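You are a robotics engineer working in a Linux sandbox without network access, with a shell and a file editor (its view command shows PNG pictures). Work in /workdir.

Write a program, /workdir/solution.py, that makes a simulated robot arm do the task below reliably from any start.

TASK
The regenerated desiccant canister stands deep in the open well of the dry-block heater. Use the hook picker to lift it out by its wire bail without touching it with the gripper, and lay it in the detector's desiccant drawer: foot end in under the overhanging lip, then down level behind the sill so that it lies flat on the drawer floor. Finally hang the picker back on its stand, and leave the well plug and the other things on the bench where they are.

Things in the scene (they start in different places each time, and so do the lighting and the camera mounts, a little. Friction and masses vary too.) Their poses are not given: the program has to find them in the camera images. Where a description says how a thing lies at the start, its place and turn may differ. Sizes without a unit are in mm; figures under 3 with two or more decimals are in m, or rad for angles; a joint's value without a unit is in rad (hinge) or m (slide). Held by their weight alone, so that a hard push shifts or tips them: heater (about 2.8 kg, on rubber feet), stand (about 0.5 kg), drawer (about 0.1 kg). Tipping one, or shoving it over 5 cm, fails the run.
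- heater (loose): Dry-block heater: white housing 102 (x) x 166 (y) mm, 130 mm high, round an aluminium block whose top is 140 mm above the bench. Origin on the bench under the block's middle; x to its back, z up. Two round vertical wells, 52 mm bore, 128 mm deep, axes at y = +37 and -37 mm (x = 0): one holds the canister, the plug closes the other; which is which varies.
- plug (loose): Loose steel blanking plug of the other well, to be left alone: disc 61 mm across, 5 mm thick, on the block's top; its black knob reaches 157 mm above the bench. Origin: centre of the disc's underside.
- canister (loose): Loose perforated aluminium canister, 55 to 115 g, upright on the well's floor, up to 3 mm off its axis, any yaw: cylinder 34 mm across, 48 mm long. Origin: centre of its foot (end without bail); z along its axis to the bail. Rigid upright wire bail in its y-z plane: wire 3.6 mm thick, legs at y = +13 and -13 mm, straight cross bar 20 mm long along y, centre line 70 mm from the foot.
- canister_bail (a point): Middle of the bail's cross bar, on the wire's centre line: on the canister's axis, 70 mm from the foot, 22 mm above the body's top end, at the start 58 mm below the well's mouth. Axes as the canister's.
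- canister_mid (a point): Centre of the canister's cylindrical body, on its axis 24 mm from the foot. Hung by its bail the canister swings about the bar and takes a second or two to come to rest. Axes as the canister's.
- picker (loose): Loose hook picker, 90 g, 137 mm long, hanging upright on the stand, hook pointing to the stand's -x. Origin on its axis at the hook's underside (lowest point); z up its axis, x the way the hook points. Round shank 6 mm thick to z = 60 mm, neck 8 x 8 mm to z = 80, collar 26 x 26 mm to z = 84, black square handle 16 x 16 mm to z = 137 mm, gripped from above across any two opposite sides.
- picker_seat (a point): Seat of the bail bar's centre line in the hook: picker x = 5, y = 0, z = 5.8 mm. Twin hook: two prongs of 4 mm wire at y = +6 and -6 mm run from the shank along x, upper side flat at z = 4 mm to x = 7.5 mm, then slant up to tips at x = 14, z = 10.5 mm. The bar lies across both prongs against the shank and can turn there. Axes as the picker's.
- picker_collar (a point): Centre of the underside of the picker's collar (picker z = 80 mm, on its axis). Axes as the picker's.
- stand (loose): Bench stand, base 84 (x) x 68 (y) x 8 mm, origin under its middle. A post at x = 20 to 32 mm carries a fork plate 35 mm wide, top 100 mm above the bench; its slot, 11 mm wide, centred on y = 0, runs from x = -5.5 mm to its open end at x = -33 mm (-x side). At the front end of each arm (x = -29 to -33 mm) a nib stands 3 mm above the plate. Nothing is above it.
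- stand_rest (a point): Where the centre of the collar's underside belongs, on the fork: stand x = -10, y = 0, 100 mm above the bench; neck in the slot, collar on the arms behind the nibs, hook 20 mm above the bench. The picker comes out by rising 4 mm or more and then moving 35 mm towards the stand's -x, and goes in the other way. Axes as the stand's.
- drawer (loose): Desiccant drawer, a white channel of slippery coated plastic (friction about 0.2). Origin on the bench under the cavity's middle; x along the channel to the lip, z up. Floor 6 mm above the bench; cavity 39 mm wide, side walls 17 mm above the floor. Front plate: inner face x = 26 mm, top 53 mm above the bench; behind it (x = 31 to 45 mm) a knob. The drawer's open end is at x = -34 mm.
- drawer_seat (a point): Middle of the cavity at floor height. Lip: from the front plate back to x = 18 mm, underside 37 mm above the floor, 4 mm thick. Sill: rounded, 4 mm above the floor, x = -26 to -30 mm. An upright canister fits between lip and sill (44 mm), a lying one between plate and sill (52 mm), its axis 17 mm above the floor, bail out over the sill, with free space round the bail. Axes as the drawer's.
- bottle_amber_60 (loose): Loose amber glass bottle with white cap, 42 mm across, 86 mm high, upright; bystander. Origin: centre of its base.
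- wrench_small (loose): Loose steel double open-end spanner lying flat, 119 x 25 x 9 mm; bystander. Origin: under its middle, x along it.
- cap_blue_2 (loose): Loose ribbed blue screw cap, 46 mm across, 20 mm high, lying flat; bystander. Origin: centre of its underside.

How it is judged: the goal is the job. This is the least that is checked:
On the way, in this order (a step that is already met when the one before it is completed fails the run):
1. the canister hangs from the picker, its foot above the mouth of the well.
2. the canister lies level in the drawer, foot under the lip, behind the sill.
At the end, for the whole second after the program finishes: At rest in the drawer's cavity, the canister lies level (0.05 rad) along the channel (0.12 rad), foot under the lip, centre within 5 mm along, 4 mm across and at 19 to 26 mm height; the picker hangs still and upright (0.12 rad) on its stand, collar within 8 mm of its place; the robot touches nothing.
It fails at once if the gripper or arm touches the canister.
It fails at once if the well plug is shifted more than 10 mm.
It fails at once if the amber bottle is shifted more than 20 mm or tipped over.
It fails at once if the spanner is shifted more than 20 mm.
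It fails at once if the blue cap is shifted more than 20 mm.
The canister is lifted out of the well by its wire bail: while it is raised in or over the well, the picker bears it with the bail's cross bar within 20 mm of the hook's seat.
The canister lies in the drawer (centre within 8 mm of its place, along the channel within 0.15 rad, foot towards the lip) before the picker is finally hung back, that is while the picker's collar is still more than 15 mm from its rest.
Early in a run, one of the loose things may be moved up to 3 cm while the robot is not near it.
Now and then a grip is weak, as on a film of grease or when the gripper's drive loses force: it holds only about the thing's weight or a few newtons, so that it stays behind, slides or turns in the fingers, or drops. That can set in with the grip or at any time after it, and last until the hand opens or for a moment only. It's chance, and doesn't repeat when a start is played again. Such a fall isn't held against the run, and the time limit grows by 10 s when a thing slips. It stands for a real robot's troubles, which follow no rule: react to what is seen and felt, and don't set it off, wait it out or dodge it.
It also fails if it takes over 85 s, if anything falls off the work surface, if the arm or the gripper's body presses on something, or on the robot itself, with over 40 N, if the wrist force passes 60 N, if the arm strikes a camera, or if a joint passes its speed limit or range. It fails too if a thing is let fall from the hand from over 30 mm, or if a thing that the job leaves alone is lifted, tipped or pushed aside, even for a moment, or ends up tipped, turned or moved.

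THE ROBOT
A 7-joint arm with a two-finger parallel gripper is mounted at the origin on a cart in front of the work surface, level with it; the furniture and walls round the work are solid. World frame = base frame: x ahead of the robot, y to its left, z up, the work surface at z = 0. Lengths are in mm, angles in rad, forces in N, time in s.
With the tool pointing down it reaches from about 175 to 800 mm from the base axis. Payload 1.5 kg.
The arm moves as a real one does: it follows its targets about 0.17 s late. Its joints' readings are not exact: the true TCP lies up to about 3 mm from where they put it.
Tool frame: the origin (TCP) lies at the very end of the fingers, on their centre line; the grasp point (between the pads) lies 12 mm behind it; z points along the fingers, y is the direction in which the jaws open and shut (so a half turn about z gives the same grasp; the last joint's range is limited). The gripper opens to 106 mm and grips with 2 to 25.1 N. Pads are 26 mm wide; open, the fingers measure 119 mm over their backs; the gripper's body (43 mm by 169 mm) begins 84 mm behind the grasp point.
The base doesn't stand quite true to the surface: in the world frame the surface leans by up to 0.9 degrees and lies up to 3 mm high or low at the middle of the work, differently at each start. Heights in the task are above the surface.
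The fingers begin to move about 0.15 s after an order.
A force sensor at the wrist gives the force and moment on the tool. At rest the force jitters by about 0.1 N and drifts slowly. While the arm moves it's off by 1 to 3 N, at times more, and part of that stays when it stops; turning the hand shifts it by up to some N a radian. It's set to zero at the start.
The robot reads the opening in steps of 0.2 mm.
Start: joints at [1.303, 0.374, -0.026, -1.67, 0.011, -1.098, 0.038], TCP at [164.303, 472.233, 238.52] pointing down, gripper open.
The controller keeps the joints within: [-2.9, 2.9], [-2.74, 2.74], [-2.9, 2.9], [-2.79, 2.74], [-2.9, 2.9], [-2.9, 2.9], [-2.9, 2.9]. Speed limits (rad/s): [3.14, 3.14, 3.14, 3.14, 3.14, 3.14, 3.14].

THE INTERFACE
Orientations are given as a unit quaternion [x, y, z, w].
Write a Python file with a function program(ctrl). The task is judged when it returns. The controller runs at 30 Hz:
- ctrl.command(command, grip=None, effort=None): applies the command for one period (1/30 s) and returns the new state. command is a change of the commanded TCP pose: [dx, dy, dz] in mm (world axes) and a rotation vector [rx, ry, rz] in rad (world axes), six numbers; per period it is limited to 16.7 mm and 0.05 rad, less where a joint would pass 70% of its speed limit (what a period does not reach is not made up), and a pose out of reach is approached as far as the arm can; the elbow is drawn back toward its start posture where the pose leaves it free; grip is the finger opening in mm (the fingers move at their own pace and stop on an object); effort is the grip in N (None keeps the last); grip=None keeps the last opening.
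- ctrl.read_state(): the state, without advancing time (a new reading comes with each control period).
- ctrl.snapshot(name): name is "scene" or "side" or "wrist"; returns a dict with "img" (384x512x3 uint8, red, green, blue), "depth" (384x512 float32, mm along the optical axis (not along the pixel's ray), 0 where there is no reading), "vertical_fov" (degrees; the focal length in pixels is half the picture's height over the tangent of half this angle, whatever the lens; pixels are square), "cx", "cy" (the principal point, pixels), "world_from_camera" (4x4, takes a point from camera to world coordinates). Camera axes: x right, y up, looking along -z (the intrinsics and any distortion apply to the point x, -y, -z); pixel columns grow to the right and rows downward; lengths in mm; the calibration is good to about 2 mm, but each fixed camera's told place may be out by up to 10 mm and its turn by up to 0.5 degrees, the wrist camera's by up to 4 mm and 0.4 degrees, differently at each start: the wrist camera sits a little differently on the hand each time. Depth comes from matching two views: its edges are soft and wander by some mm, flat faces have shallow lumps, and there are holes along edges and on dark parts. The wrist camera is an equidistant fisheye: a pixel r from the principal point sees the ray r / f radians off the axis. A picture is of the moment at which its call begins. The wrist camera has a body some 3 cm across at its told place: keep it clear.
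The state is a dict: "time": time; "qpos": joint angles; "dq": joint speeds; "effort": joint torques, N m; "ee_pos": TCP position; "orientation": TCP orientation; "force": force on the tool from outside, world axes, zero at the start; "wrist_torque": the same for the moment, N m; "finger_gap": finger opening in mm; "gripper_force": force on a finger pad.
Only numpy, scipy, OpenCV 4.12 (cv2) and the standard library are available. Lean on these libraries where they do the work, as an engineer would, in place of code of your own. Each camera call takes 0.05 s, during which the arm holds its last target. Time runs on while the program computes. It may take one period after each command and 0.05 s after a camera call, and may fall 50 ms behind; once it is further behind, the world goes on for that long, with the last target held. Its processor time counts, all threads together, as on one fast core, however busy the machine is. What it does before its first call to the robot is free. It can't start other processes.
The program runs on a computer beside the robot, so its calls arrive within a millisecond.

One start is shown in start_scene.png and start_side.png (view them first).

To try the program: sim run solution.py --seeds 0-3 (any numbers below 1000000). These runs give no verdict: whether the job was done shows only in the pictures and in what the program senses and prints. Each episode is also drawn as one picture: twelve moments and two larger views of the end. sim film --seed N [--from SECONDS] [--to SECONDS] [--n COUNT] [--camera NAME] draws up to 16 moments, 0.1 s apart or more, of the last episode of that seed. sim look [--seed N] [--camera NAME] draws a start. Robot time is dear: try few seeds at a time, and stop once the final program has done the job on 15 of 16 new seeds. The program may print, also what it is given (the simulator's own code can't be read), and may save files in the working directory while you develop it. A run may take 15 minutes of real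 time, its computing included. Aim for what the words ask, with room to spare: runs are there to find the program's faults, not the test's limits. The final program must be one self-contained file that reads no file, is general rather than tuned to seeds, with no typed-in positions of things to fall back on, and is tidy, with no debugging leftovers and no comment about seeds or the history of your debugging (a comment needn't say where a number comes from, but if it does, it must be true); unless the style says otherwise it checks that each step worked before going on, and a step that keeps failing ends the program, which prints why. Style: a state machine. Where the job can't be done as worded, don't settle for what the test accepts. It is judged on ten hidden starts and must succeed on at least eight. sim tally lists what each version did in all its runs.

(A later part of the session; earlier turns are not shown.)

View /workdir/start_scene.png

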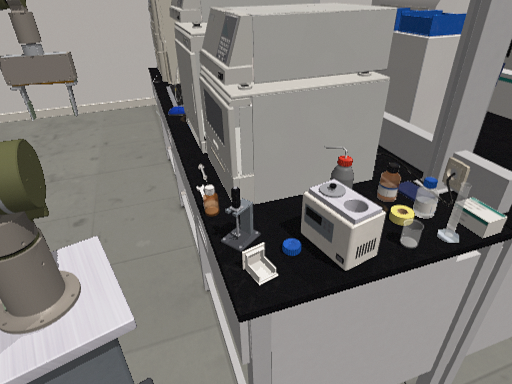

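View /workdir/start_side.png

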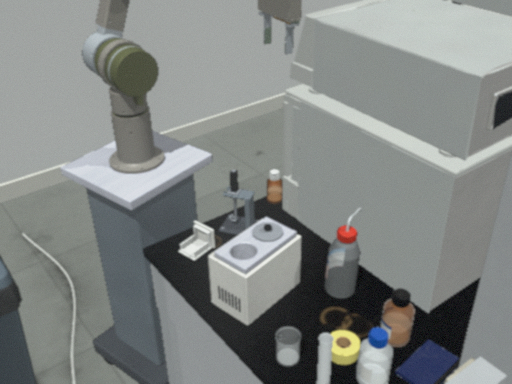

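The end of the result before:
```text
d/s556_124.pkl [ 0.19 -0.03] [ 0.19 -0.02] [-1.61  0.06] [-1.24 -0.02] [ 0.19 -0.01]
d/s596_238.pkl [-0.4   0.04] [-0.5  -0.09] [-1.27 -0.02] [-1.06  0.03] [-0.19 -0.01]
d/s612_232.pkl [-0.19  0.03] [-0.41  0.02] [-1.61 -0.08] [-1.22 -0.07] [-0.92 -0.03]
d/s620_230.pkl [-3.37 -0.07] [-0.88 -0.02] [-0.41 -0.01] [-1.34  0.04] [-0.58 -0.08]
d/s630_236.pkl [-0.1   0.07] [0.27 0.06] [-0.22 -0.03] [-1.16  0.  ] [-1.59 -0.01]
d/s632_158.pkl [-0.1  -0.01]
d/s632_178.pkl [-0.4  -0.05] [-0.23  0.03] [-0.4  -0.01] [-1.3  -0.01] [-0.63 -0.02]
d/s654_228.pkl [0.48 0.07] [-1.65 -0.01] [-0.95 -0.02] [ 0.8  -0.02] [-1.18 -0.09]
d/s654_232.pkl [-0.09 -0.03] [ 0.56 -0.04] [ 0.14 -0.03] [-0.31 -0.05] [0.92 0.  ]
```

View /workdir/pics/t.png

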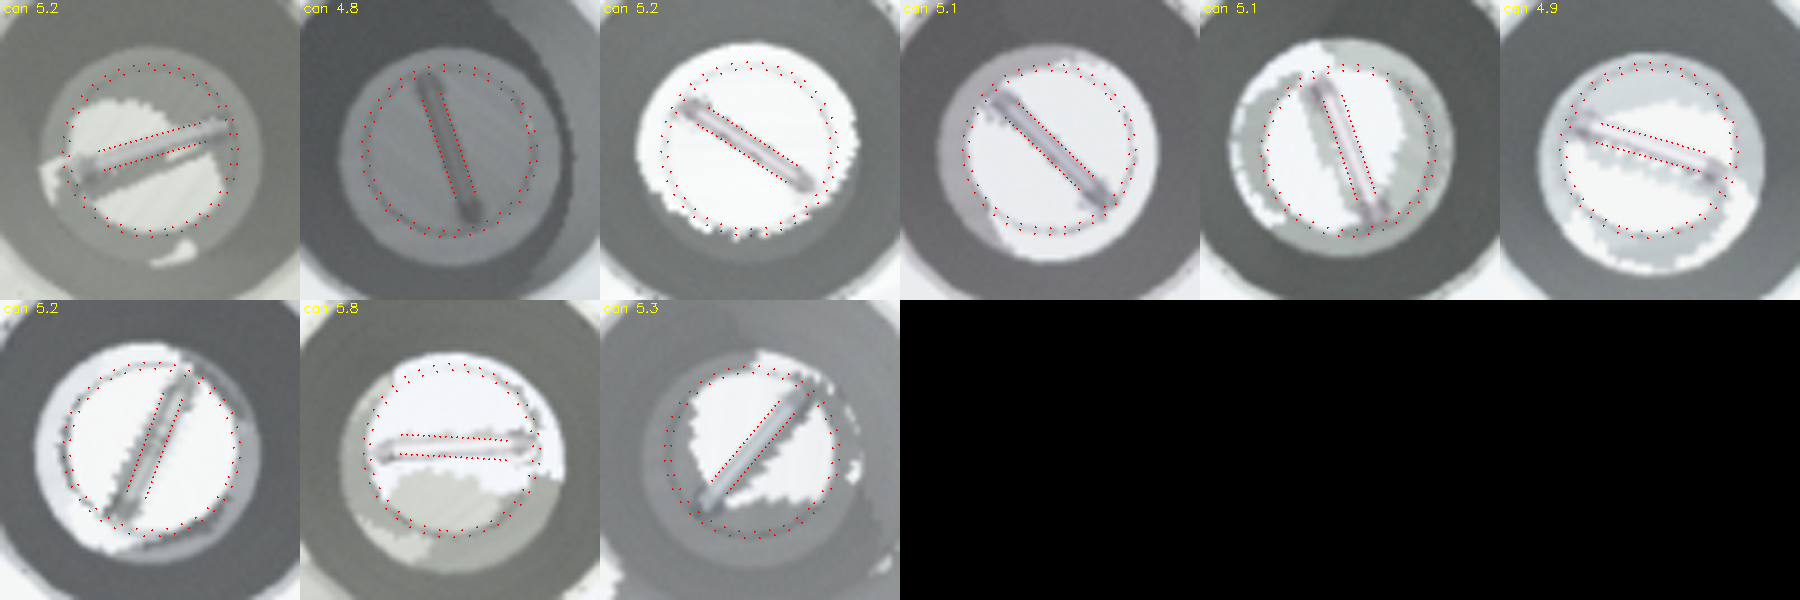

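```bash
cd /workdir; cp solution.py v1.py; python3 - <<'E'
s=open('solution.py').read()
def rep(a,b):
    global s
    assert s.count(a)==1,a
    s=s.replace(a,b)
rep('''class GripLost(Exception):''','''class GripWeak(Exception):
    """The pads press less hard than ordered."""


class GripLost(Exception):''')
rep("ROOMY = 25.0             # clearance from the furniture that needs no improving","ROOMY = 20.0             # clearance that needs no improving")
rep("GRIP_HEIGHT = 90.0       # of the fingertips, on the picker's axis\n","")
rep("""# the picker in the stand's frame
""","""# the picker in the stand's frame
GRIP = pose(z=90, pitch=np.pi)      # the hand in the picker's frame, camera behind the hook
""")
rep("""DRAG_LEAN = 0.28 ""","""HOOK_DROP = 12.7         # the seat passes under the bar this low, midway between bar and lid
DRAG_LEAN = 0.28 """)
rep('''

# ---------------------------------------------------------------- shapes''','''

def laying_path(last_tilt, end_lean):
    """Waypoints (x, z, lean) of the hook's seat in the drawer's frame: tip, push and retreat."""
    tilts = np.linspace(0, last_tilt, 17)
    slack = np.interp(tilts, [0.6, 0.95], [2.5, 0])     # keeps the foot down while it is dragged
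    leans = np.interp(tilts, [0.45, last_tilt], [DRAG_LEAN, end_lean])
    tip = [STANDING] + [(x - s, z - s, lean) for (x, z), s, lean in zip(map(bar_against_sill, tilts), slack, leans)]
    bars = [bar_over_foot(-10, 1.26), bar_over_foot(4, 1.34), *map(bar_against_plate, np.linspace(1.38, np.pi / 2, 5))]
    push = [tip[-1]] + [(x, z, end_lean) for x, z in bars]
    x, z = bars[-1]
    retreat = [(x - 1.5 + 11 * end_lean, z - 11, end_lean), (x - 16, z - 11, end_lean), (x - 16, 70, end_lean)]
    return tip, push, retreat


# ---------------------------------------------------------------- shapes''')
rep('''

class StepFailed''','''STANDING = (-5.5, FLOOR + BAIL_HEIGHT - 1, DRAG_LEAN)    # the seat, with the canister upright in the drawer


class StepFailed''')
a=s.index("HELD_EDGES =");b=s.index("DRAWER_EDGES")
s=s[:a]+'''HANDLE_EDGES = np.vstack([circle(5.3, HANDLE_TOP, 1, 0.7), line((-6.2, -5, 84), (-6.2, 5, 84), 1, 0.3),
                          mirrored(outline([(-13, 0, 84), (-13, -13, 84), (-3, -13, 84)], 0, 0.7))])
HOOK_EDGES = mirrored(np.vstack([line((0, -3, 5), (0, -3, 35)), line((-2, 0, 2), (-2, -7, 2), 0, 0.4),
                                 line((0, -8, 2), (7, -8, 2), 0, 0.7)]))
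'''+s[b:]
rep("line((-34, 0, FLOOR), (-34, -19, FLOOR), 1, 0.7)","line((-34, 0, 1.5), (-34, -19, 1.5), 1, 0.7)")
rep("circle(17.4, CAN_LENGTH, -1),\n","circle(17.4, CAN_LENGTH, -1),\n                            mirrored(circle(2.6, CAN_LENGTH, -1, 0.5) + [0, 13, 0, 0, 0, 0, 0]),\n")
rep('''(0, 0, -370, 70)])
''','''(0, 0, -370, 70)])
# The rear of the bail, the shank, the collar and the fingertips, in the picker's frame.
PICKER_SPHERES = np.array([(5, y, 6, 2) for y in (-13, 13)] + [(0, y, 2, 2) for y in (-6, 6)]
                          + [(0, 0, z, 4) for z in range(4, 80, 8)]
                          + [(-11, y, z, 2) for y in np.linspace(-12, 12, 5) for z in (82, 92, 104, 116)])
''')
rep('''

# ---------------------------------------------------------------- the robot''','''

def columns(points, cell=3.0):
    """A thinned copy of the points, continued down to the bench."""
    tops = np.unique(np.round(points / cell), axis=0) * cell
    return np.vstack([tops[tops[:, 2] > down] - [0, 0, down] for down in range(0, 170, 9)])


def gap_to(obstacles, spheres, frames):
    """Least distance, up to ROOMY, from the obstacles to the spheres carried by any of the frames."""
    centres = np.vstack([apply(T, spheres[:, :3]) for T in frames])
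    distance = obstacles.query(centres, distance_upper_bound=spheres[:, 3].max() + ROOMY)[0]
    return min((distance.reshape(len(frames), -1) - spheres[:, 3]).min(), ROOMY)


def upright_canister(views, floor):
    """Pose of a canister that stands near the origin of `floor`, or None if there is none."""
    centres, directions = [], []
    for view in views:
        points = in_box(view.points(steps=True), floor, (-22, 22), (-22, 22), (CAN_LENGTH - 4, BAIL_HEIGHT + 8))
        points = points[norm(points[:, :2], axis=1) < 22]
        lid, bar = points[points[:, 2] < CAN_LENGTH + 3], points[points[:, 2] > CAN_LENGTH + 11]
        if len(lid) > 150 and len(bar) > 12:
            centres.append(lid[:, :2].mean(0))
            directions.append(np.cov(bar[:, :2].T))
    if not centres:
        return None
    across = np.linalg.eigh(np.mean(directions, axis=0))[1][:, 0]
    by_depth = floor @ pose(*np.mean(centres, axis=0), 0, np.arctan2(across[1], across[0]))
    by_edges, score = views[0].fit(CANISTER_EDGES, by_depth, x=2, y=2, yaw=0.1)
    change = inv(by_depth) @ by_edges
    dbg('can', views[0], CANISTER_EDGES, by_edges, score, change[:2, 3], heading(change), np.array(centres).ravel(), np.array([0.5*np.arctan2(2*c[0,1],c[0,0]-c[1,1]) for c in directions]))
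    return by_depth @ pose(*0.7 * change[:2, 3], 0, 0.6 * heading(change))


# ---------------------------------------------------------------- the robot''')
rep('''        self.holding = False

''','''        self.holding = False
        self.weak_periods = 0

    @property
    def weak(self):
        return self.weak_periods >= 3

''')
rep('''        if self.holding and self.state["finger_gap"] < 10:''','''        sagging = self.holding and self.state["gripper_force"] < GRIP_FORCE - 0.6
        self.weak_periods = self.weak_periods + 1 if sagging else 0
        if self.holding and self.state["finger_gap"] < 10:''')
rep('''    def follow(self, path, duration, limit):
        """Follow path(t); on meeting more than `limit` newtons, go back a little and raise Bumped."""
''','''    def release(self, gap):
        self.holding = False
        self.set_fingers(gap)

    def grasp(self):
        """Shut the fingers; returns whether they hold the picker's handle."""
        self.set_fingers(0)
        self.holding = abs(self.state["finger_gap"] - 16) < 2
        return self.holding

    def follow(self, path, duration, limit, firm=False):
        """Follow path(t); on meeting more than `limit` newtons, go back a little and raise Bumped.

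        A `firm` move needs a good grip, and stops with GripWeak without one."""
''')
rep('''            trail.append(self.target)
''','''            trail.append(self.target)
            if firm and self.weak:
                raise GripWeak
''')
rep("limit=14.0, bow=np.zeros(6)):","limit=14.0, firm=False, bow=np.zeros(6)):")
rep('''        coords = np.array([to_coords''','''        accel = min(accel, 400.0) if self.weak else accel
        coords = np.array([to_coords''')
rep("times[-1], limit)","times[-1], limit, firm)")
a=s.index('        centres = np.vstack([apply(T, HAND_SPHERES');b=s.index('    def room(')
s=s[:a]+'        return gap_to(self.obstacles, HAND_SPHERES, hands)\n\n'+s[b:]
rep('''        return max(hands, key=self.room)''','''        """The first of the hand poses that has fair room, or else the best."""
        return max(hands, key=lambda T: min(self.room(T), 15))''')
a=s.index('class Job:');b=s.index('    def get_bearings');c=s.index('    def inspect_well');d=s.index('def dbg(')
head='''class Job:
    """The state machine. Each state is a method that returns the next state."""

    def __init__(self, ctrl):
        self.ctrl, self.arm = ctrl, Arm(ctrl)
        self.camera = None       # in the tool frame
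        self.heater = self.stand = self.drawer = None
        self.well = None         # middle of the open well's mouth
        self.canister = None     # its pose in the well's frame
        self.place = "well"      # of the canister: "well", "drawer" or, once lying flat, "home"
        self.bar = None          # the bail's bar, x the way the hook is to point
        self.behind = 0.0        # where along that x the hook's seat goes down past the bar
        self.picker = None       # where it hung when it was gripped
        self.grip = GRIP         # the hand in the picker's frame, as last measured
        self.slipped = False     # whether the picker has moved in the fingers since it was gripped
        self.side_shift = 0.0    # of the hanging canister, along the bar
        self.tip = self.push = self.retreat = None

    def run(self):
        state, failures = self.get_bearings, Counter()
        while state:
            self.say(state.__name__)
            try:
                state = state()
                continue
            except StepFailed as failure:
                why, then = str(failure), failure.then
            except Bumped:
                why, then = "the hand met something unexpected", None
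            except GripLost:
                why, then = "the picker fell out of the hand", None
            failures[state] += 1
            self.say(f"{state.__name__} failed: {why}")
            if then is None or failures[state] >= MAX_TRIES:
                self.say("giving up")
                return
            state = then
        self.say("done: the canister lies in the drawer and the picker hangs on its stand")

    def say(self, text):
        print(f"{self.arm.state['time']:5.1f} s  {text}")

    # ---- hand poses

    def camera_over(self, xy, height, yaw):
        return pose(*xy, height, yaw) @ DOWN @ pose(*-self.camera[:2, 3])

    def with_seat_at(self, T):
        return T @ inv(SEAT) @ self.grip

    def at_bar(self, x, z):
        return self.with_seat_at(self.bar @ pose(x, 0, z))

    def in_drawer(self, x, z, lean=0.0):
        return self.with_seat_at(self.drawer @ pose(x, -self.side_shift, z, pitch=-lean))

    def at_stand(self, x, rise):
        """The hand pose that puts the picker at stand x, this far above its rest."""
        return self.stand @ pose(x, 0, REST[2, 3] + rise, np.pi) @ self.grip

    def safe_height(self, load=0.0):
        """Height of the hand at which it and whatever hangs from it pass over the things."""
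        return CLEAR_HEIGHT + (self.grip[2, 3] if self.arm.holding else 0) + load

    # ---- measurements

    def locate_stand(self, view, then):
        """Find the stand near where it was; returns how far it has moved."""
        points = view.points()
        stand, match = HeightMap(points, 2).find(STAND_PATCHES, 8, near=self.stand)
        stand = levelled(points, stand, (10, 28), (-11, 11), 100)
        stand, score = view.fit(STAND_EDGES, stand, x=5, y=5, yaw=0.12)
        dbg('stand', view, STAND_EDGES, stand, match, score, (inv(self.stand) @ stand)[:3, 3])
        if match < 0.4 or score < 0.3:
            raise StepFailed("the stand is not seen clearly", then)
        moved, self.stand = apart(stand, self.stand), stand
        return moved

    def locate_picker(self, then):
        """Look down on the stand and find the picker hanging on it."""
        arm = self.arm
        for _ in range(2):
            spots = [apply(self.stand, [x, 0, 0])[:2] for x in (-10, 10, -30)]
            arm.travel(arm.roomiest([self.camera_over(xy, 180, heading(self.stand)) for xy in spots]), CLEAR_HEIGHT)
            view = arm.look()
            if self.locate_stand(view, then) < 10:
                break
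        self.picker, score = view.fit(PICKER_TOP_EDGES, self.stand @ REST @ pose(2), x=6, y=3, yaw=0.12)
        dbg('picker', view, PICKER_TOP_EDGES, self.picker, score, (inv(self.stand) @ self.picker)[:3, 3], wrap(heading(inv(self.stand) @ self.picker) - np.pi))
        if score < 0.4:
            raise StepFailed("the picker is not seen hanging on its stand", then)

    def refine_drawer(self, view, guess):
        """Place the drawer exactly, from a guess; returns whether it was seen clearly."""
        self.drawer, score = view.fit(DRAWER_EDGES, guess, x=7, y=6, yaw=0.14)
        dbg('drawer', view, DRAWER_EDGES, self.drawer, score, (inv(guess) @ self.drawer)[:3, 3])
        return score > 0.62

    def locate_well(self, view):
        """Find the open well's mouth near where it was; returns how far it has moved."""
        points = view.points()
        heights = HeightMap(points, 2)
        places = self.well[:2, 3] + np.mgrid[-40:41:2, -40:41:2].reshape(2, -1).T
        top = abs(heights.at(places[:, None] + circle(31, 0, 0, 8)[:, :2]) - BLOCK_TOP) < 8
        hole = heights.at(places[:, None] + circle(21, 0, 0, 6)[:, :2]) < BLOCK_TOP - 8
        match = top.mean(1) + hole.mean(1)
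        guess = pose(*places[match > match.max() - 0.03].mean(0), BLOCK_TOP, heading(self.well))
        guess = levelled(points, guess, (-36, 36), (-36, 36), 0)
        well, score = view.fit(RIM_EDGES, guess, x=5, y=5)
        dbg('well', view, RIM_EDGES, well, match.max(), score, (inv(self.well) @ well)[:3, 3], (inv(guess) @ well)[:3, 3])
        if match.max() < 1.3 or score < 0.2:
            raise StepFailed("the open well is not seen clearly", self.inspect_well)
        moved, self.well = apart(well, self.well), well
        return moved

    def measure_grip(self, view, hook_in_view=True):
        """Measure how the picker sits in the fingers, and note whether it has slipped."""
        hand = self.arm.hand()
        picker = hand @ inv(self.grip)
        top = in_box(view.points(), picker, (-2, 4), (-3, 3), (HANDLE_TOP - 48, HANDLE_TOP + 15))
        if len(top) < 8:
            raise GripLost
        # The fit turns the picker about the middle of its handle, as a slip would.
        middle = pose(z=110)
        to_middle = [0, 0, 110, 0, 0, 0, 0]
        seen = picker @ pose(z=np.median(top[:, 2]) - HANDLE_TOP) @ middle
        seen, score = view.fit(HANDLE_EDGES - to_middle, seen, reach=20, x=5, y=1, pitch=0.2)
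        if hook_in_view:
            edges = np.vstack([HANDLE_EDGES, HOOK_EDGES]) - to_middle
            seen, score = view.fit(edges, seen, x=0.8, y=0.6, pitch=0.025, roll=0.012)
        seen = seen @ inv(middle)
        shift = (inv(picker) @ seen)[:3, 3]
        dbg('held', view, np.vstack([HANDLE_EDGES, HOOK_EDGES]), seen, len(top), score, shift)
        self.slipped |= abs(shift[2]) > 1.3 or abs(shift[0]) > 4
        self.grip = inv(seen) @ hand

    def canister_on_hook(self, view):
        """Whether the canister hangs upright from the hook; if so, measure its place on it."""
        seat = self.arm.hand() @ inv(self.grip) @ SEAT
        canister = pose(*seat[:3, 3], heading(seat)) @ pose(z=-BAIL_HEIGHT)
        lid = in_box(view.points(), canister, (-17, 17), (-17, 17), (CAN_LENGTH - 4, CAN_LENGTH + 6))
        if len(lid) < 200:
            return False
        seen, score = view.fit(HANGING_EDGES, canister, x=3, y=4)
        self.side_shift = (inv(canister) @ seen)[1, 3]
        dbg('hang', view, HANGING_EDGES, seen, len(lid), np.median(lid, axis=0), score, (inv(canister) @ seen)[:3, 3])
        return True

    # ---- parts of states

    def grip_picker(self, picker, then):
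        """Bring the open fingers round the handle of the picker at this pose, and shut them."""
        self.grip, self.slipped = GRIP, False
        self.arm.move(picker @ GRIP, limit=8)
        self.arm.settle()
        if not self.arm.grasp():
            self.arm.release(OPEN_GAP)
            raise StepFailed("the fingers did not shut on the handle", then)

    def grip_afresh(self, picker, then):
        """Set the picker down at this pose, where it is supported, and take a new grip."""
        self.arm.move(picker @ self.grip, speed=60, limit=10)
        self.arm.wait(0.3)
        self.arm.release(26)
        self.grip_picker(picker, then)

    def choose_side(self):
        """Choose the side of the bar with more room for the hook in the well and for the hand."""
        options = []
        for turn in (0, np.pi):
            bar = self.canister @ pose(z=BAIL_HEIGHT, yaw=turn)
            axis_x, axis_y = inv(bar)[:2, 3]
            to_wall = np.sqrt((BORE_RADIUS - 2) ** 2 - (6.5 + abs(axis_y)) ** 2) - axis_x
            play = to_wall - HOOK_REACH - WIRE_RADIUS
            behind = SEAT_X - HOOK_REACH - WIRE_RADIUS - min(0.45 * play, 3)
            hands = [self.with_seat_at(self.well @ bar @ pose(x, 0, z)) for x in (behind, 0) for z in (-13, 90, 160)]
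            turning = sum(abs(to_coords(hands[0])[3] - to_coords(T)[3]) for T in (self.arm.target, self.in_drawer(0, 0)))
            options.append((min(self.arm.room(*hands), 12) + 2 * min(play, 6) - turning, behind, bar))
        dbg('options', None, None, None, [(round(o[0], 1), round(o[1], 1)) for o in options])
        return max(options, key=lambda option: option[0])[1:]

    def plan_laying(self, points):
        """Choose a way of laying that keeps the picker off whatever stands behind the drawer."""
        behind = in_box(points, self.drawer, (-150, -42), (-45, 45), (12, 165))
        obstacles = cKDTree(apply(self.drawer, columns(behind)))

        def room(plan):
            hands = [self.in_drawer(*point) for leg in plan for point in leg]
            return min(gap_to(obstacles, PICKER_SPHERES, [T @ inv(self.grip) for T in hands]),
                       self.arm.room(*hands) - 4, 6)

        plans = [laying_path(*way) for way in ((1.12, 0), (1.12, -0.15), (1.0, -0.15), (1.0, -0.25))]
        dbg('plans', None, None, None, len(behind), np.array([room(p) for p in plans]))
        self.tip, self.push, self.retreat = max(plans, key=room)

    def sweep(self, waypoints, duration):
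        """Lead the hook's seat through (x, z, lean) waypoints in the drawer's frame."""
        waypoints = np.array(waypoints)
        along = np.r_[0, np.cumsum(norm(np.diff(waypoints, axis=0) * [1, 1, 60], axis=1))]

        def path(t):
            s = along[-1] * (1 - np.cos(np.pi * t / duration)) / 2
            return self.in_drawer(*(np.interp(s, along, column) for column in waypoints.T))

        self.arm.follow(path, duration, limit=8)

    # ---- states

'''
tail='''    def inspect_well(self):
        """Look straight down the well and measure how the canister stands in it."""
        arm, height = self.arm, self.safe_height()
        for _ in range(2):
            yaws = azimuth(self.well) + np.array([0, -0.4, 0.4, -0.9, 0.9, -1.5, 1.5])
            arm.travel(arm.roomiest([self.camera_over(self.well[:2, 3], height, yaw) for yaw in yaws]), height)
            views = [arm.look() for _ in range(3)]
            if self.locate_well(views[0]) < 11:
                break
        canister = upright_canister(views, self.well @ pose(z=-WELL_DEPTH))
        if canister is None:
            raise StepFailed("no canister is seen standing in the well", self.inspect_well)
        self.canister = inv(self.well) @ canister
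        return self.enter_well if arm.holding else self.grasp_picker

    def grasp_picker(self):
        self.locate_picker(self.grasp_picker)
        if self.arm.room(self.picker @ GRIP) < 0:
            raise StepFailed("there is no room to grip the picker")
        self.arm.move(at_height(self.picker @ GRIP, CLEAR_HEIGHT))
        self.grip_picker(self.picker, self.grasp_picker)
        return self.take_picker

    def take_picker(self):
        """Raise the picker in the fork, see that the grip holds, and draw it out."""
        arm = self.arm
        with suppress(GripWeak):
            arm.move(pose(z=FORK_RISE) @ self.picker @ self.grip, accel=500, limit=8, firm=True)
        arm.settle()
        self.measure_grip(arm.look(), hook_in_view=False)
        if arm.weak or self.slipped:
            self.grip_afresh(pose(z=0.4) @ self.picker, self.grasp_picker)
            raise StepFailed("the grip was weak", self.take_picker)
        if self.place == "home":
            return self.lower_picker
        out = self.at_stand(-48, FORK_RISE)
        arm.move(out, at_height(out, self.safe_height()))
        return self.enter_well if self.place == "well" else self.check_canister

    def enter_well(self):
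        """Measure hook and well in one picture, then lower the hook beside the bar."""
        arm = self.arm
        self.behind, bar = self.choose_side()
        self.bar, height = self.well @ bar, self.safe_height()
        arm.travel(arm.roomiest([at_height(self.at_bar(x, 0), height) for x in (75, 55, 30, 0, self.behind)]), height)
        view = arm.look()
        self.measure_grip(view)
        if self.locate_well(view) > 6:
            raise StepFailed("the heater has moved", self.inspect_well)
        self.bar = self.well @ bar
        arm.travel(self.at_bar(self.behind, 76), arm.target[2, 3])
        try:
            arm.move(self.at_bar(self.behind, 14), limit=5)
            arm.move(self.at_bar(self.behind, -HOOK_DROP), speed=35, limit=4)
        except Bumped:
            arm.move(self.at_bar(self.behind, 76), speed=80)
            raise StepFailed("the hook met something on its way down", self.inspect_well) from None
        arm.wait(0.15)
        return self.hook_bail

    def hook_bail(self):
        """Slide the hook under the bar. Before that, a doubtful grip is renewed in the well."""
        arm = self.arm
        if arm.weak or self.slipped:
            self.measure_grip(arm.look(), hook_in_view=False)
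            on_lid = self.bar @ pose(self.behind, 0, CAN_LENGTH - BAIL_HEIGHT + SEAT_Z + 0.7) @ inv(SEAT)
            self.grip_afresh(on_lid, None)
            self.measure_grip(arm.look(), hook_in_view=False)
            self.slipped = False
            arm.move(self.at_bar(self.behind, -HOOK_DROP))
            if arm.weak:
                raise StepFailed("the new grip is weak too", self.hook_bail)
        try:
            arm.move(self.at_bar(-0.5, -HOOK_DROP), speed=30, limit=4)
        except Bumped:
            arm.move(self.at_bar(self.behind, -HOOK_DROP), speed=30)
            arm.move(self.at_bar(self.behind, 76), speed=80)
            raise StepFailed("the hook met something under the bar", self.inspect_well) from None
        arm.wait(0.15)
        return self.lift_canister

    def lift_canister(self):
        """Take the canister's weight, see that the grip bears it, and lift it clear."""
        arm = self.arm
        try:
            arm.move(self.at_bar(-0.5, 8), speed=30, limit=6, firm=True)
            arm.settle()
            self.measure_grip(arm.look(), hook_in_view=False)
            if self.slipped:
                raise GripWeak
            arm.move(at_height(arm.target, self.safe_height(HANG)), accel=500, limit=8, firm=True)
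        except GripWeak:
            arm.settle()
            self.measure_grip(arm.look(), hook_in_view=False)
            self.slipped = True
            arm.move(self.at_bar(-0.5, 4), accel=400, limit=8)
            arm.move(self.at_bar(-1, -HOOK_DROP), speed=30, limit=8)
            arm.move(self.at_bar(self.behind, -HOOK_DROP), speed=30, limit=8)
            raise StepFailed("the grip was weak", self.hook_bail) from None
        arm.settle()
        view = arm.look()
        self.measure_grip(view)
        if not self.canister_on_hook(view):
            raise StepFailed("the canister is not on the hook", self.inspect_well)
        return self.carry_canister

    def carry_canister(self):
        """Bring the canister beside the drawer, measure the drawer, and come down over it."""
        arm, height = self.arm, self.safe_height(HANG)
        for _ in range(3):
            before = self.drawer
            spots = [self.with_seat_at(before @ pose(x, y)) for x in (-10, -40) for y in (58, -58)]
            arm.travel(arm.roomiest([at_height(T, height) for T in spots]), height, **CARRYING)
            view = arm.look()
            points = view.points()
            guess, match = HeightMap(points, 2).find(DRAWER_PATCHES, 6, near=before)
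            dbg('match', None, None, guess, match, apart(guess, before))
            if match > 0.25 and self.refine_drawer(view, levelled(points, guess, *DRAWER_FLOOR)):
                break
        else:
            raise StepFailed("the drawer is not seen clearly")
        self.plan_laying(points)
        arm.travel(self.in_drawer(*HOVERING), height - 20, **CARRYING)
        return self.stand_canister

    def stand_canister(self):
        """Set the canister upright on the drawer's floor, between lip and sill."""
        arm = self.arm
        view = arm.look()
        self.measure_grip(view)
        if not self.canister_on_hook(view):
            raise StepFailed("the canister has fallen off the hook")
        if not self.refine_drawer(view, levelled(view.points(), self.drawer, *DRAWER_FLOOR)):
            raise StepFailed("the drawer is not where it was seen", self.carry_canister)
        try:
            arm.move(self.in_drawer(*HOVERING), self.in_drawer(*STANDING), speed=50, accel=200, limit=6)
            arm.wait(0.25)
            view = arm.look()
            self.measure_grip(view)
            standing = self.canister_on_hook(view)
        except Bumped:
            standing = False
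        if not standing:
            arm.move(self.in_drawer(*HOVERING), **CARRYING)
            arm.settle()
            raise StepFailed("the canister did not go down into the drawer", self.stand_canister)
        self.place = "drawer"
        return self.leave_standing if arm.weak else self.lay_canister

    def leave_standing(self):
        """Unhook the upright canister, so that the picker can be gripped afresh on its stand."""
        x, z, _ = STANDING
        for point in ((x, z), (x - 1, z - HOOK_DROP + 1), (x - 18, z - HOOK_DROP + 1), (x - 18, z + 20)):
            self.arm.move(self.in_drawer(*point), speed=40, limit=8)
            self.arm.wait(0.1)
        return self.hang_picker

    def lay_canister(self):
        """Tip the canister over the sill, push its foot under the lip, and let it down."""
        self.arm.move(self.in_drawer(*STANDING), speed=30, limit=8)
        with suppress(Bumped):
            self.sweep(self.tip, 3.2)
            self.sweep(self.push, 2.6)
        return self.unhook

    def unhook(self):
        """Drop the hook below the bar, draw it back and raise it."""
        arm = self.arm
        arm.wait(0.1)
        self.measure_grip(arm.look(), hook_in_view=False)
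        for point, speed in zip(self.retreat, (30, 30, 150)):
            with suppress(Bumped):
                arm.move(self.in_drawer(*point), speed=speed, limit=8)
            arm.wait(0.1)
        return self.check_canister

    def check_canister(self):
        """See from above whether the canister lies flat on the floor, and if not, what to do."""
        arm = self.arm
        spots = [self.in_drawer(x, CLEAR_HEIGHT + SEAT_Z) for x in (20, 0, -20)]
        arm.travel(arm.roomiest(spots), self.safe_height() - 10)
        views = [arm.look() for _ in range(2)]
        self.measure_grip(views[0])
        if self.canister_on_hook(views[0]):
            raise StepFailed("the canister is still on the hook", self.carry_canister)
        self.side_shift = 0.0
        if not self.refine_drawer(views[0], self.drawer):
            raise StepFailed("the drawer is not seen clearly", self.check_canister)
        back = np.vstack([in_box(view.points(), self.drawer, (-19, -7), (-7, 7), (25, 50)) for view in views])
        upright = upright_canister(views, self.drawer @ pose(-4, 0, FLOOR))
        if upright is not None:
            self.bar = upright @ pose(z=BAIL_HEIGHT, yaw=np.pi * ((inv(self.drawer) @ upright)[0, 0] < 0))
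            why, remedy = "the canister stands upright", self.hook_again
        elif len(back) < 60:
            raise StepFailed("the canister is not in the drawer")
        else:
            axis_height = np.median(back[:, 2] - np.sqrt(CAN_RADIUS ** 2 - back[:, 1] ** 2))
            dbg('lying', None, None, None, len(back), axis_height, np.median(in_box(views[0].points(steps=True), self.drawer, (-60, -39), (-8, 8), (14, 40)), axis=0))
            if axis_height < FLOOR + CAN_RADIUS + 0.8:
                self.place = "home"
                return self.hang_picker
            why, remedy = "the canister rests on the sill", self.push_home
        raise StepFailed(why, self.hang_picker if arm.weak else remedy)

    def hook_again(self):
        """Take up the canister that stands upright in the drawer."""
        arm = self.arm
        arm.travel(self.at_bar(-17, 20), self.safe_height() - 10)
        for x, z in ((-17, -HOOK_DROP), (-0.5, -HOOK_DROP), (-0.5, 8)):
            arm.move(self.at_bar(x, z), speed=35, limit=6)
            arm.wait(0.1)
        arm.move(self.at_bar(-0.5, 55), **CARRYING)
        arm.move(self.in_drawer(*HOVERING), **CARRYING)
        arm.settle()
        return self.stand_canister

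    def push_home(self):
        """Push a canister that rests on the sill forward by its bar, with the picker's shank."""
        (x, z, lean), (back, _, _), _ = self.retreat
        self.arm.travel(self.in_drawer(back - 12, 70, lean), self.safe_height() - 10)
        with suppress(Bumped):
            self.arm.move(self.in_drawer(back - 12, z, lean), speed=80, limit=5)
            self.arm.move(self.in_drawer(x + 2.5, z, lean), speed=25, limit=5)
        self.arm.wait(0.3)
        return self.unhook

    def hang_picker(self):
        """Measure stand and picker in one picture, then bring the shank into the fork's slot."""
        arm = self.arm
        for _ in range(2):
            arm.travel(self.at_stand(-58, 100), self.safe_height())
            view = arm.look()
            self.measure_grip(view)
            if self.locate_stand(view, self.hang_picker) < 10:
                break
        try:
            arm.move(self.at_stand(-50, 100), self.at_stand(-50, FORK_RISE), limit=6)
            arm.move(self.at_stand(-12, FORK_RISE), speed=50, limit=5)
        except Bumped:
            arm.move(self.at_stand(-50, FORK_RISE), speed=50)
            raise StepFailed("the picker met something on its way into the fork", self.hang_picker) from None
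        return self.lower_picker

    def lower_picker(self):
        """Let the collar down on the fork's arms and open the hand."""
        arm = self.arm
        arm.wait(0.2)
        self.measure_grip(arm.look(), hook_in_view=False)
        try:
            arm.move(self.at_stand(-12, FORK_RISE - 15), self.at_stand(-12, 0.5), speed=45, limit=5)
        except Bumped:
            arm.move(self.at_stand(-12, FORK_RISE), speed=50)
            arm.move(self.at_stand(-50, FORK_RISE), speed=50)
            raise StepFailed("the picker did not go down in the fork", self.hang_picker) from None
        arm.settle(trim=False)
        arm.release(OPEN_GAP)
        return self.check_picker if self.place == "home" else self.grasp_picker

    def check_picker(self):
        self.locate_picker(self.check_picker)
        if apart(self.picker, self.stand @ REST) > 6:
            raise StepFailed("the picker hangs away from its place", self.grasp_picker)
        return None


'''
s=s[:a]+head+s[b:c]+tail+s[d:]
rep("import itertools\n","import itertools\nfrom collections import Counter\nfrom contextlib import suppress\n")
rep("""STANDING = (-5.5, FLOOR + BAIL_HEIGHT - 1, DRAG_LEAN)    # the seat, with the canister upright in the drawer
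""","""HANG = BAIL_HEIGHT - SEAT_Z                          # how far the canister reaches below the hook
CARRYING = {"speed": 180.0, "accel": 400.0}          # gentle enough not to set it swinging
DRAWER_FLOOR = ((-22, 10), (-13, 13), FLOOR)

# The hook's seat in the drawer's frame (x, z, lean), with the canister above and on the floor.
HOVERING = (-5.5, BAIL_HEIGHT + 60, DRAG_LEAN)
STANDING = (-5.5, BAIL_HEIGHT + FLOOR - 1, DRAG_LEAN)
""")
open('solution.py','w').write(s)
E
cat > rr.sh <<'E'
sim run ${2:-dev.py} --seeds $1 > o.txt; cat o.txt >> all.txt
cut -c1-230 o.txt | sed 's/array//g;s/np.float64//g;s/  */ /g;s/ cpu [0-9.]*//' | grep -v -e ' pads ' -e printed -e '^ heater' -e drawn
E
bash rr.sh 4-7
```

```text
seed 4: ran (55.43 s, 1.14 s of it while the program computed)
 peaks (forces smoothed over 0.04 s; joint_speed as a share of its limit): {'wrist_N': 2.33, 'joint_speed': 0.49}
 0.0 s get_bearings
 0.3 s survey
 survey (([ 611., -219., 0.]), -10.0) 0.549 0.766 0.624
 3.3 s inspect_well
 well (([ 608.17, -261.58, 139.62]), -10.0) 2.0 0.603 [ 4.61 -5.43 -0.38] [0.48 0.7 0. ]
 can (([ 607.59, -262.24, 11.62]), -68.8) 0.489 [0.6 0.28] -0.009 [-1.01 -0.28 -1.03 -0.47 -1.01 -0.4 ] [0.54 0.57 0.55]
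 5.3 s grasp_picker
 stand (([ 488.53, -181.51, -0.39]), 87.2) 0.747 0.695 [-0.51 -2.53 -0.39]
 picker (([ 488.02, -191.42, 19.61]), -92.2) 0.655 [-9.92 0.03 20. ] 0.011
 11.4 s take_picker
 held (([ 488.12, -188.55, 59.49]), -92.2) 143 0.598 [-2.92 -0.12 -0.18]
 13.9 s enter_well
 options [((18.6), (-15.2)), ((18.6), (-15.0))]
 held (([ 633.82, -329.76, 175.01]), -68.6) 159 0.601 [ 2.43 0.04 -0.09]
 well (([ 607.67, -263.78, 139.7 ]), -10.0) 2.0 0.782 [-0.11 -2.25 0.09] [0.49 0.09 0. ]
 18.9 s hook_bail
 19.5 s lift_canister
 held (([ 604.76, -258.76, 83.41]), -68.6) 157 0.606 [-0.12 -0.09 -0.01]
 held (([ 604.71, -258.87, 239.28]), -68.6) 159 0.605 [0.02 0.08 0.04]
 hang (([ 608.38, -263.37, 175.08]), -68.6) 462 [-7.85 2.11 47.94] 0.572 [0.53 1.77 0. ]
 22.5 s carry_canister
 match (([463. , -64.5, 0. ]), 90.0) 0.596 3.606
 drawer (([462.05, -68.7 , -1.3 ]), 89.4) 0.793 [-4.2 0.95 0. ]
 plans 937 [0.48 1.74 4.02 3.73]
 30.8 s stand_canister
 held (([463.68, -77.37, 121.69]), 89.4) 161 0.654 [0.02 0.11 0.11]
 hang (([463.56, -74.34, 58.65]), 89.4) 634 [-5.82 0.16 47.81] 0.623 [-0.16 0.17 0. ]
 drawer (([463.04, -69.01, -1.49]), 90.8) 0.782 [-0.3 -0.99 0. ]
 held (([463.6 , -80.34, 66.09]), 90.8) 157 0.663 [-2.65 -0.08 -0.05]
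 hang (([464.71, -74.43, 2.97]), 90.8) 662 [-3.87 -0.82 48.87] 0.637 [ 2.53 -1.21 0. ]
 32.7 s lay_canister
 38.8 s unhook
 held (([ 462.6 , -116.89, 16.72]), 90.9) 145 0.624 [ 2.08 -0.12 0.07]
 40.7 s check_canister
 held (([460.94, -53.8 , 173.78]), 90.8) 161 0.663 [0.4 0.7 0.06]
 drawer (([463.1 , -65.66, -1.49]), 90.2) 0.826 [ 3.35 -0.11 0. ]
 lying 198 22.525 [-44.3 -1.19 18.55]
 42.6 s hang_picker
 held (([ 484.88, -238.96, 119.02]), -92.8) 158 0.661 [ 0.07 -0.04 -0.19]
 stand (([ 488.72, -181.36, -0.31]), 87.4) 0.821 0.714 [ 0.16 -0.18 0.08]
 49.9 s lower_picker
 held (([ 489. , -192.05, 60.48]), -92.6) 154 0.592 [-2.31 -0.01 0.28]
 52.2 s check_picker
 stand (([ 488.38, -181.67, -0.59]), 87.4) 0.711 0.666 [-0.32 0.32 -0.28]
 picker (([ 488.26, -195.41, 19.41]), -91.4) 0.636 [-13.74 -0.5 20. ] 0.022
 53.9 s done: the canister lies in the drawer and the picker hangs on its stand
 saved 608_232
 (0.3: 0.0 N 106.0) (11.2: 25.0 N 15.8) (51.8: 0.0 N 16.7) 
seed 5: ran (51.98 s, 1.06 s of it while the program computed)
 peaks (forces smoothed over 0.04 s; joint_speed as a share of its limit): {'wrist_N': 2.06, 'joint_speed': 0.45}
 0.0 s get_bearings
 0.3 s survey
 survey (([ 630., -231., 0.]), -4.0) 0.526 0.749 0.854
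 3.3 s inspect_well
 well (([ 640.1 , -199.36, 140.89]), -4.0) 2.0 0.696 [ 7.87 -4.73 0.89] [-0.45 -0.5 0. ]
 can (([ 638.43, -199.79, 12.89]), -86.2) 0.397 [0.55 0.31] -0.025 [-2.24 0.09 -2.01 -0.16 -1.84 -0.1 ] [0.16 0.16 0.17]
 5.3 s grasp_picker
 stand (([ 518.31, -139.03, 1.2 ]), 35.8) 0.77 0.728 [ 1.89 -0.81 1.2 ]
 picker (([ 510.02, -144.88, 21.2 ]), -144.3) 0.795 [-10.15 0.1 20. ] -0.001
 10.0 s take_picker
 held (([ 510.85, -144.29, 60.75]), -144.3) 166 0.637 [-1.15 0.18 -0.03]
 12.5 s enter_well
 options [((17.1), (-15.0)), ((18.6), (-14.9))]
 held (([ 632.79, -129.28, 175.38]), 94.3) 155 0.728 [0.72 0.27 0.08]
 well (([ 640.15, -198.4 , 140.11]), -4.0) 2.0 0.84 [-0.02 0.96 -0.78] [-0.91 -0.61 0. ]
 19.3 s hook_bail
 19.9 s lift_canister
 held (([ 638.85, -204.86, 84.31]), 94.3) 157 0.746 [-0.73 -0.02 0.02]
 held (([ 638.93, -204.51, 239.04]), 94.3) 154 0.706 [ 0.3 -0.21 -0.07]
 hang (([ 637.58, -199.63, 174.82]), 94.3) 502 [-6.3 0.07 47.13] 0.595 [-0.05 0.97 0. ]
 23.0 s carry_canister
 match (([ 434.62, -239.02, 0. ]), 70.0) 0.518 27.295
 drawer (([ 434.52, -240.03, -1.27]), 69.9) 0.679 [-0.98 -0.25 0. ]
 plans 0 [6 6 6 6]
 28.1 s stand_canister
 held (([ 432.54, -248.07, 121.46]), 69.9) 165 0.665 [ 0.53 -0.11 0.06]
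 hang (([ 433.88, -245.38, 58.43]), 69.9) 678 [-4.77 -0.65 46.99] 0.66 [-0.2 -0.34 0. ]
 drawer (([ 435.11, -239.8 , -0.57]), 70.5) 0.786 [ 0.42 -0.47 0. ]
 held (([ 432.27, -247.94, 68.38]), 70.5) 157 0.662 [0.06 0.04 0.03]
 hang (([ 434.16, -244.47, 5.34]), 70.5) 690 [-5.28 0.11 48.19] 0.635 [ 0.7 -0.63 0. ]
 30.0 s lay_canister
 36.1 s unhook
 held (([ 418.02, -286.28, 17.33]), 70.5) 155 0.741 [-0.45 0.08 -0.08]
 38.1 s check_canister
 held (([ 439.38, -225.66, 175.09]), 70.5) 151 0.712 [0.31 0.05 0.11]
 drawer (([ 435.38, -239.45, -0.57]), 70.6) 0.826 [ 0.42 -0.14 0. ]
 lying 206 22.152 [-43.73 -1.11 18.13]
 40.1 s hang_picker
 held (([ 471.09, -172.62, 121. ]), -144.2) 152 0.645 [ 0.18 0.1 -0.1 ]
 stand (([ 518.44, -138.84, 1.01]), 35.8) 0.837 0.705 [ 0.21 0.08 -0.2 ]
 46.6 s lower_picker
 held (([ 508.79, -146.24, 61.07]), -144.2) 165 0.64 [-0.47 0.02 -0.02]
 48.8 s check_picker
 stand (([ 518.31, -139.04, 0.99]), 35.6) 0.717 0.727 [-0.22 -0.09 -0.02]
 picker (([ 508.64, -146.45, 20.99]), -144.7) 0.786 [-12.17 -0.4 20. ] -0.005
 50.5 s done: the canister lies in the drawer and the picker hangs on its stand
 saved 630_236
 (0.3: 0.0 N 106.0) (9.8: 25.0 N 15.8) (48.4: 0.0 N 16.7) 
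seed 6: ran (52.76 s, 0.68 s of it while the program computed)
 peaks (forces smoothed over 0.04 s; joint_speed as a share of its limit): {'wrist_N': 2.1, 'joint_speed': 0.55}
 0.0 s get_bearings
 0.2 s survey
 survey (([ 626., -182., 0.]), -4.0) 0.571 0.737 0.858
 3.1 s inspect_well
 well (([ 634.37, -148. , 140.69]), -4.0) 2.0 0.649 [ 5.98 -2.5 0.69] [ 1.35 -0.82 0. ]
 can (([ 636.12, -147.63, 12.69]), 149.7) 0.379 [-0.04 0.43] 0.023 [1.89 1.01 1.92 0.98 1.85 0.68] [1.08 1.07 1.12]
 4.9 s grasp_picker
 stand (([ 401.08, -200.94, 0.91]), 65.2) 0.732 0.75 [-3.62 -1.23 0.91]
 picker (([ 396.92, -209.84, 20.91]), -115.0) 0.756 [-9.82 0.05 20. ] -0.003
 10.2 s take_picker
 held (([ 398.16, -209.4 , 61.42]), -115.0) 150 0.713 [-0.92 0. 0.3 ]
 12.7 s enter_well
 options [((15.9), (-14.4)), ((-inf), (-15.6))]
 held (([ 575.54, -111.5 , 175.23]), 149.1) 149 0.72 [ 0.72 0.16 -0.01]
 well (([ 634.67, -147.32, 140.39]), -4.0) 2.0 0.797 [ 0.24 0.7 -0.29] [-0.21 -0. 0. ]
 18.9 s hook_bail
 19.5 s lift_canister
 held (([ 641.62, -150. , 84.81]), 149.1) 163 0.732 [-0.51 0.04 -0.17]
 held (([ 641.72, -149.63, 239.2 ]), 149.1) 153 0.701 [ 0.07 -0.37 0. ]
 hang (([ 636.43, -147.44, 174.97]), 149.1) 538 [-6.72 0.87 47.41] 0.54 [0.63 0.82 0. ]
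 22.5 s carry_canister
 match (([485.3 , -78.31, 0. ]), 56.0) 0.697 28.626
 drawer (([483.08, -81. , -0.8 ]), 59.5) 0.802 [-3.47 0.33 0. ]
 plans 771 [ 6. 6. 6. -13.85]
 28.0 s stand_canister
 held (([479.38, -88.69, 122.04]), 59.5) 161 0.692 [0.15 0.05 0.11]
 hang (([480.59, -86.32, 59. ]), 59.5) 735 [-5.06 0.68 47.67] 0.684 [-0.53 0.17 0. ]
 drawer (([482.34, -81.05, -0.94]), 59.7) 0.794 [-0.42 0.61 0. ]
 held (([478.47, -88.14, 67.7 ]), 59.7) 155 0.65 [ 0.47 0.16 -0.06]
 hang (([480.54, -86.34, 4.67]), 59.7) 723 [-6.13 -0.29 49.05] 0.651 [-0.58 -0.87 0. ]
 29.9 s lay_canister
 35.8 s unhook
 held (([ 455.62, -124.87, 16.88]), 59.7) 162 0.701 [-2.3 0.11 0.07]
 37.9 s check_canister
 held (([489.97, -66.29, 174.4 ]), 59.7) 156 0.722 [1.81 0.05 0.03]
 drawer (([482.9 , -79.61, -0.94]), 59.4) 0.829 [1.53 0.25 0. ]
 lying 215 21.93 [-43.43 -0.87 18. ]
 39.8 s hang_picker
 held (([ 376.69, -252.42, 120.71]), -114.8) 155 0.653 [-0.76 -0.24 -0.02]
 stand (([ 401.29, -200.87, 0.82]), 64.9) 0.835 0.787 [ 0.15 -0.15 -0.09]
 47.5 s lower_picker
 held (([ 395.78, -212.71, 61.09]), -115.1) 164 0.702 [0.42 0.02 0.08]
 49.6 s check_picker
 stand (([ 401.01, -201. , 0.76]), 65.2) 0.749 0.749 [-0.23 0.2 -0.06]
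 picker (([ 395.56, -212.32, 20.76]), -114.9) 0.772 [-12.57 0.2 20. ] -0.002
 51.3 s done: the canister lies in the drawer and the picker hangs on its stand
 saved 632_178
 (0.2: 0.0 N 106.0) (10.1: 25.0 N 15.8) (49.2: 0.0 N 16.7) 
seed 7: ran (50.94 s, 1.26 s of it while the program computed)
 peaks (forces smoothed over 0.04 s; joint_speed as a share of its limit): {'wrist_N': 1.95, 'joint_speed': 0.55}
 0.0 s get_bearings
 0.3 s survey
 survey (([ 633., -150., 0.]), -8.0) 0.534 0.728 0.833
 3.1 s inspect_well
 well (([ 632.26, -193.49, 141.28]), -8.0) 2.0 0.678 [ 5.32 -6.17 1.28] [ 0.62 -1.44 0. ]
 can (([ 632.21, -194.15, 13.28]), -132.6) 0.419 [0.88 0.35] -0.006 [0.52 0.36 0.13 0.19 0.07 0.26] [-0.61 -0.6 -0.58]
 5.2 s grasp_picker
 stand (([ 450.74, -227.29, 0.78]), 38.5) 0.765 0.656 [ 1.02 -0.1 0.78]
 picker (([ 442.89, -233.59, 20.78]), -140.9) 0.737 [-10.07 -0.04 20. ] 0.01
 9.9 s take_picker
 held (([ 443.63, -232.36, 60.53]), -140.9) 151 0.622 [-1.53 -0.07 0.34]
 12.4 s enter_well
 options [((20.5), (-15.3)), ((18.1), (-15.0))]
 held (([ 585.23, -246.29, 175.2 ]), -132.5) 154 0.626 [ 0.56 0.59 -0.07]
 well (([ 632.57, -194.62, 141.22]), -8.0) 2.0 0.751 [ 0.46 -1.08 -0.06] [-0.61 0.79 0. ]
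 17.5 s hook_bail
 18.1 s lift_canister
 held (([ 636.26, -190.47, 84.94]), -132.4) 148 0.577 [-0.33 -0.1 0.01]
 held (([ 635.7 , -190.28, 239.1 ]), -132.4) 151 0.658 [ 0.35 -0.45 0.01]
 hang (([ 631.81, -193.86, 174.9 ]), -132.4) 506 [-7.23 -0.6 47.09] 0.616 [ 0.27 -0.48 0. ]
 21.2 s carry_canister
 match (([429.86, -98.49, 0. ]), 92.0) 0.675 10.652
 drawer (([ 428.18, -101.76, -1.49]), 90.9) 0.75 [-3.22 1.79 0. ]
 plans 951 [6 6 6 6]
 27.5 s stand_canister
 held (([ 427.78, -110.3 , 121.46]), 90.9) 155 0.612 [0.15 0.09 0.08]
 hang (([ 428.13, -106.79, 58.43]), 90.9) 674 [-4.7 -0.59 46.9 ] 0.681 [ 0.31 -0.39 0. ]
 drawer (([ 429.13, -102.04, -0.89]), 91.7) 0.775 [-0.29 -0.95 0. ]
 held (([ 429.09, -110.89, 67.39]), 91.7) 159 0.61 [-0.18 0.03 0.05]
 hang (([ 429.36, -106.62, 4.34]), 91.7) 685 [-6.24 -0.68 48.97] 0.648 [ 1.06 -0.41 0. ]
 29.5 s lay_canister
 35.5 s unhook
 held (([ 430.18, -152.78, 16.74]), 91.7) 158 0.65 [-1.68 -0.02 0. ]
 37.5 s check_canister
 held (([427.58, -86.31, 174.48]), 91.7) 154 0.604 [1.19 0.37 0.1 ]
 drawer (([ 429.41, -100.03, -0.89]), 92.4) 0.81 [ 2. -0.34 0. ]
 lying 212 22.238 [-43.39 1.27 18.96]
 39.4 s hang_picker
 held (([ 404.38, -261.78, 120.13]), -141.5) 153 0.627 [-0.28 -0.63 -0.07]
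 stand (([ 451.01, -227.36, 0.73]), 39.0) 0.848 0.706 [ 0.17 -0.21 -0.05]
 45.7 s lower_picker
 held (([ 442.18, -235.8 , 61.15]), -140.9) 162 0.637 [0.29 0.12 0.01]
 47.8 s check_picker
 stand (([ 450.82, -227.34, 0.72]), 38.8) 0.766 0.64 [-0.14 0.14 -0.01]
 picker (([ 441.47, -235.97, 20.72]), -140.0) 0.724 [-12.69 -0.86 20. ] 0.021
 49.5 s done: the canister lies in the drawer and the picker hangs on its stand
 saved 628_156
 (0.3: 0.0 N 106.0) (9.7: 25.0 N 15.8) (47.4: 0.0 N 16.7) 
4 run
```

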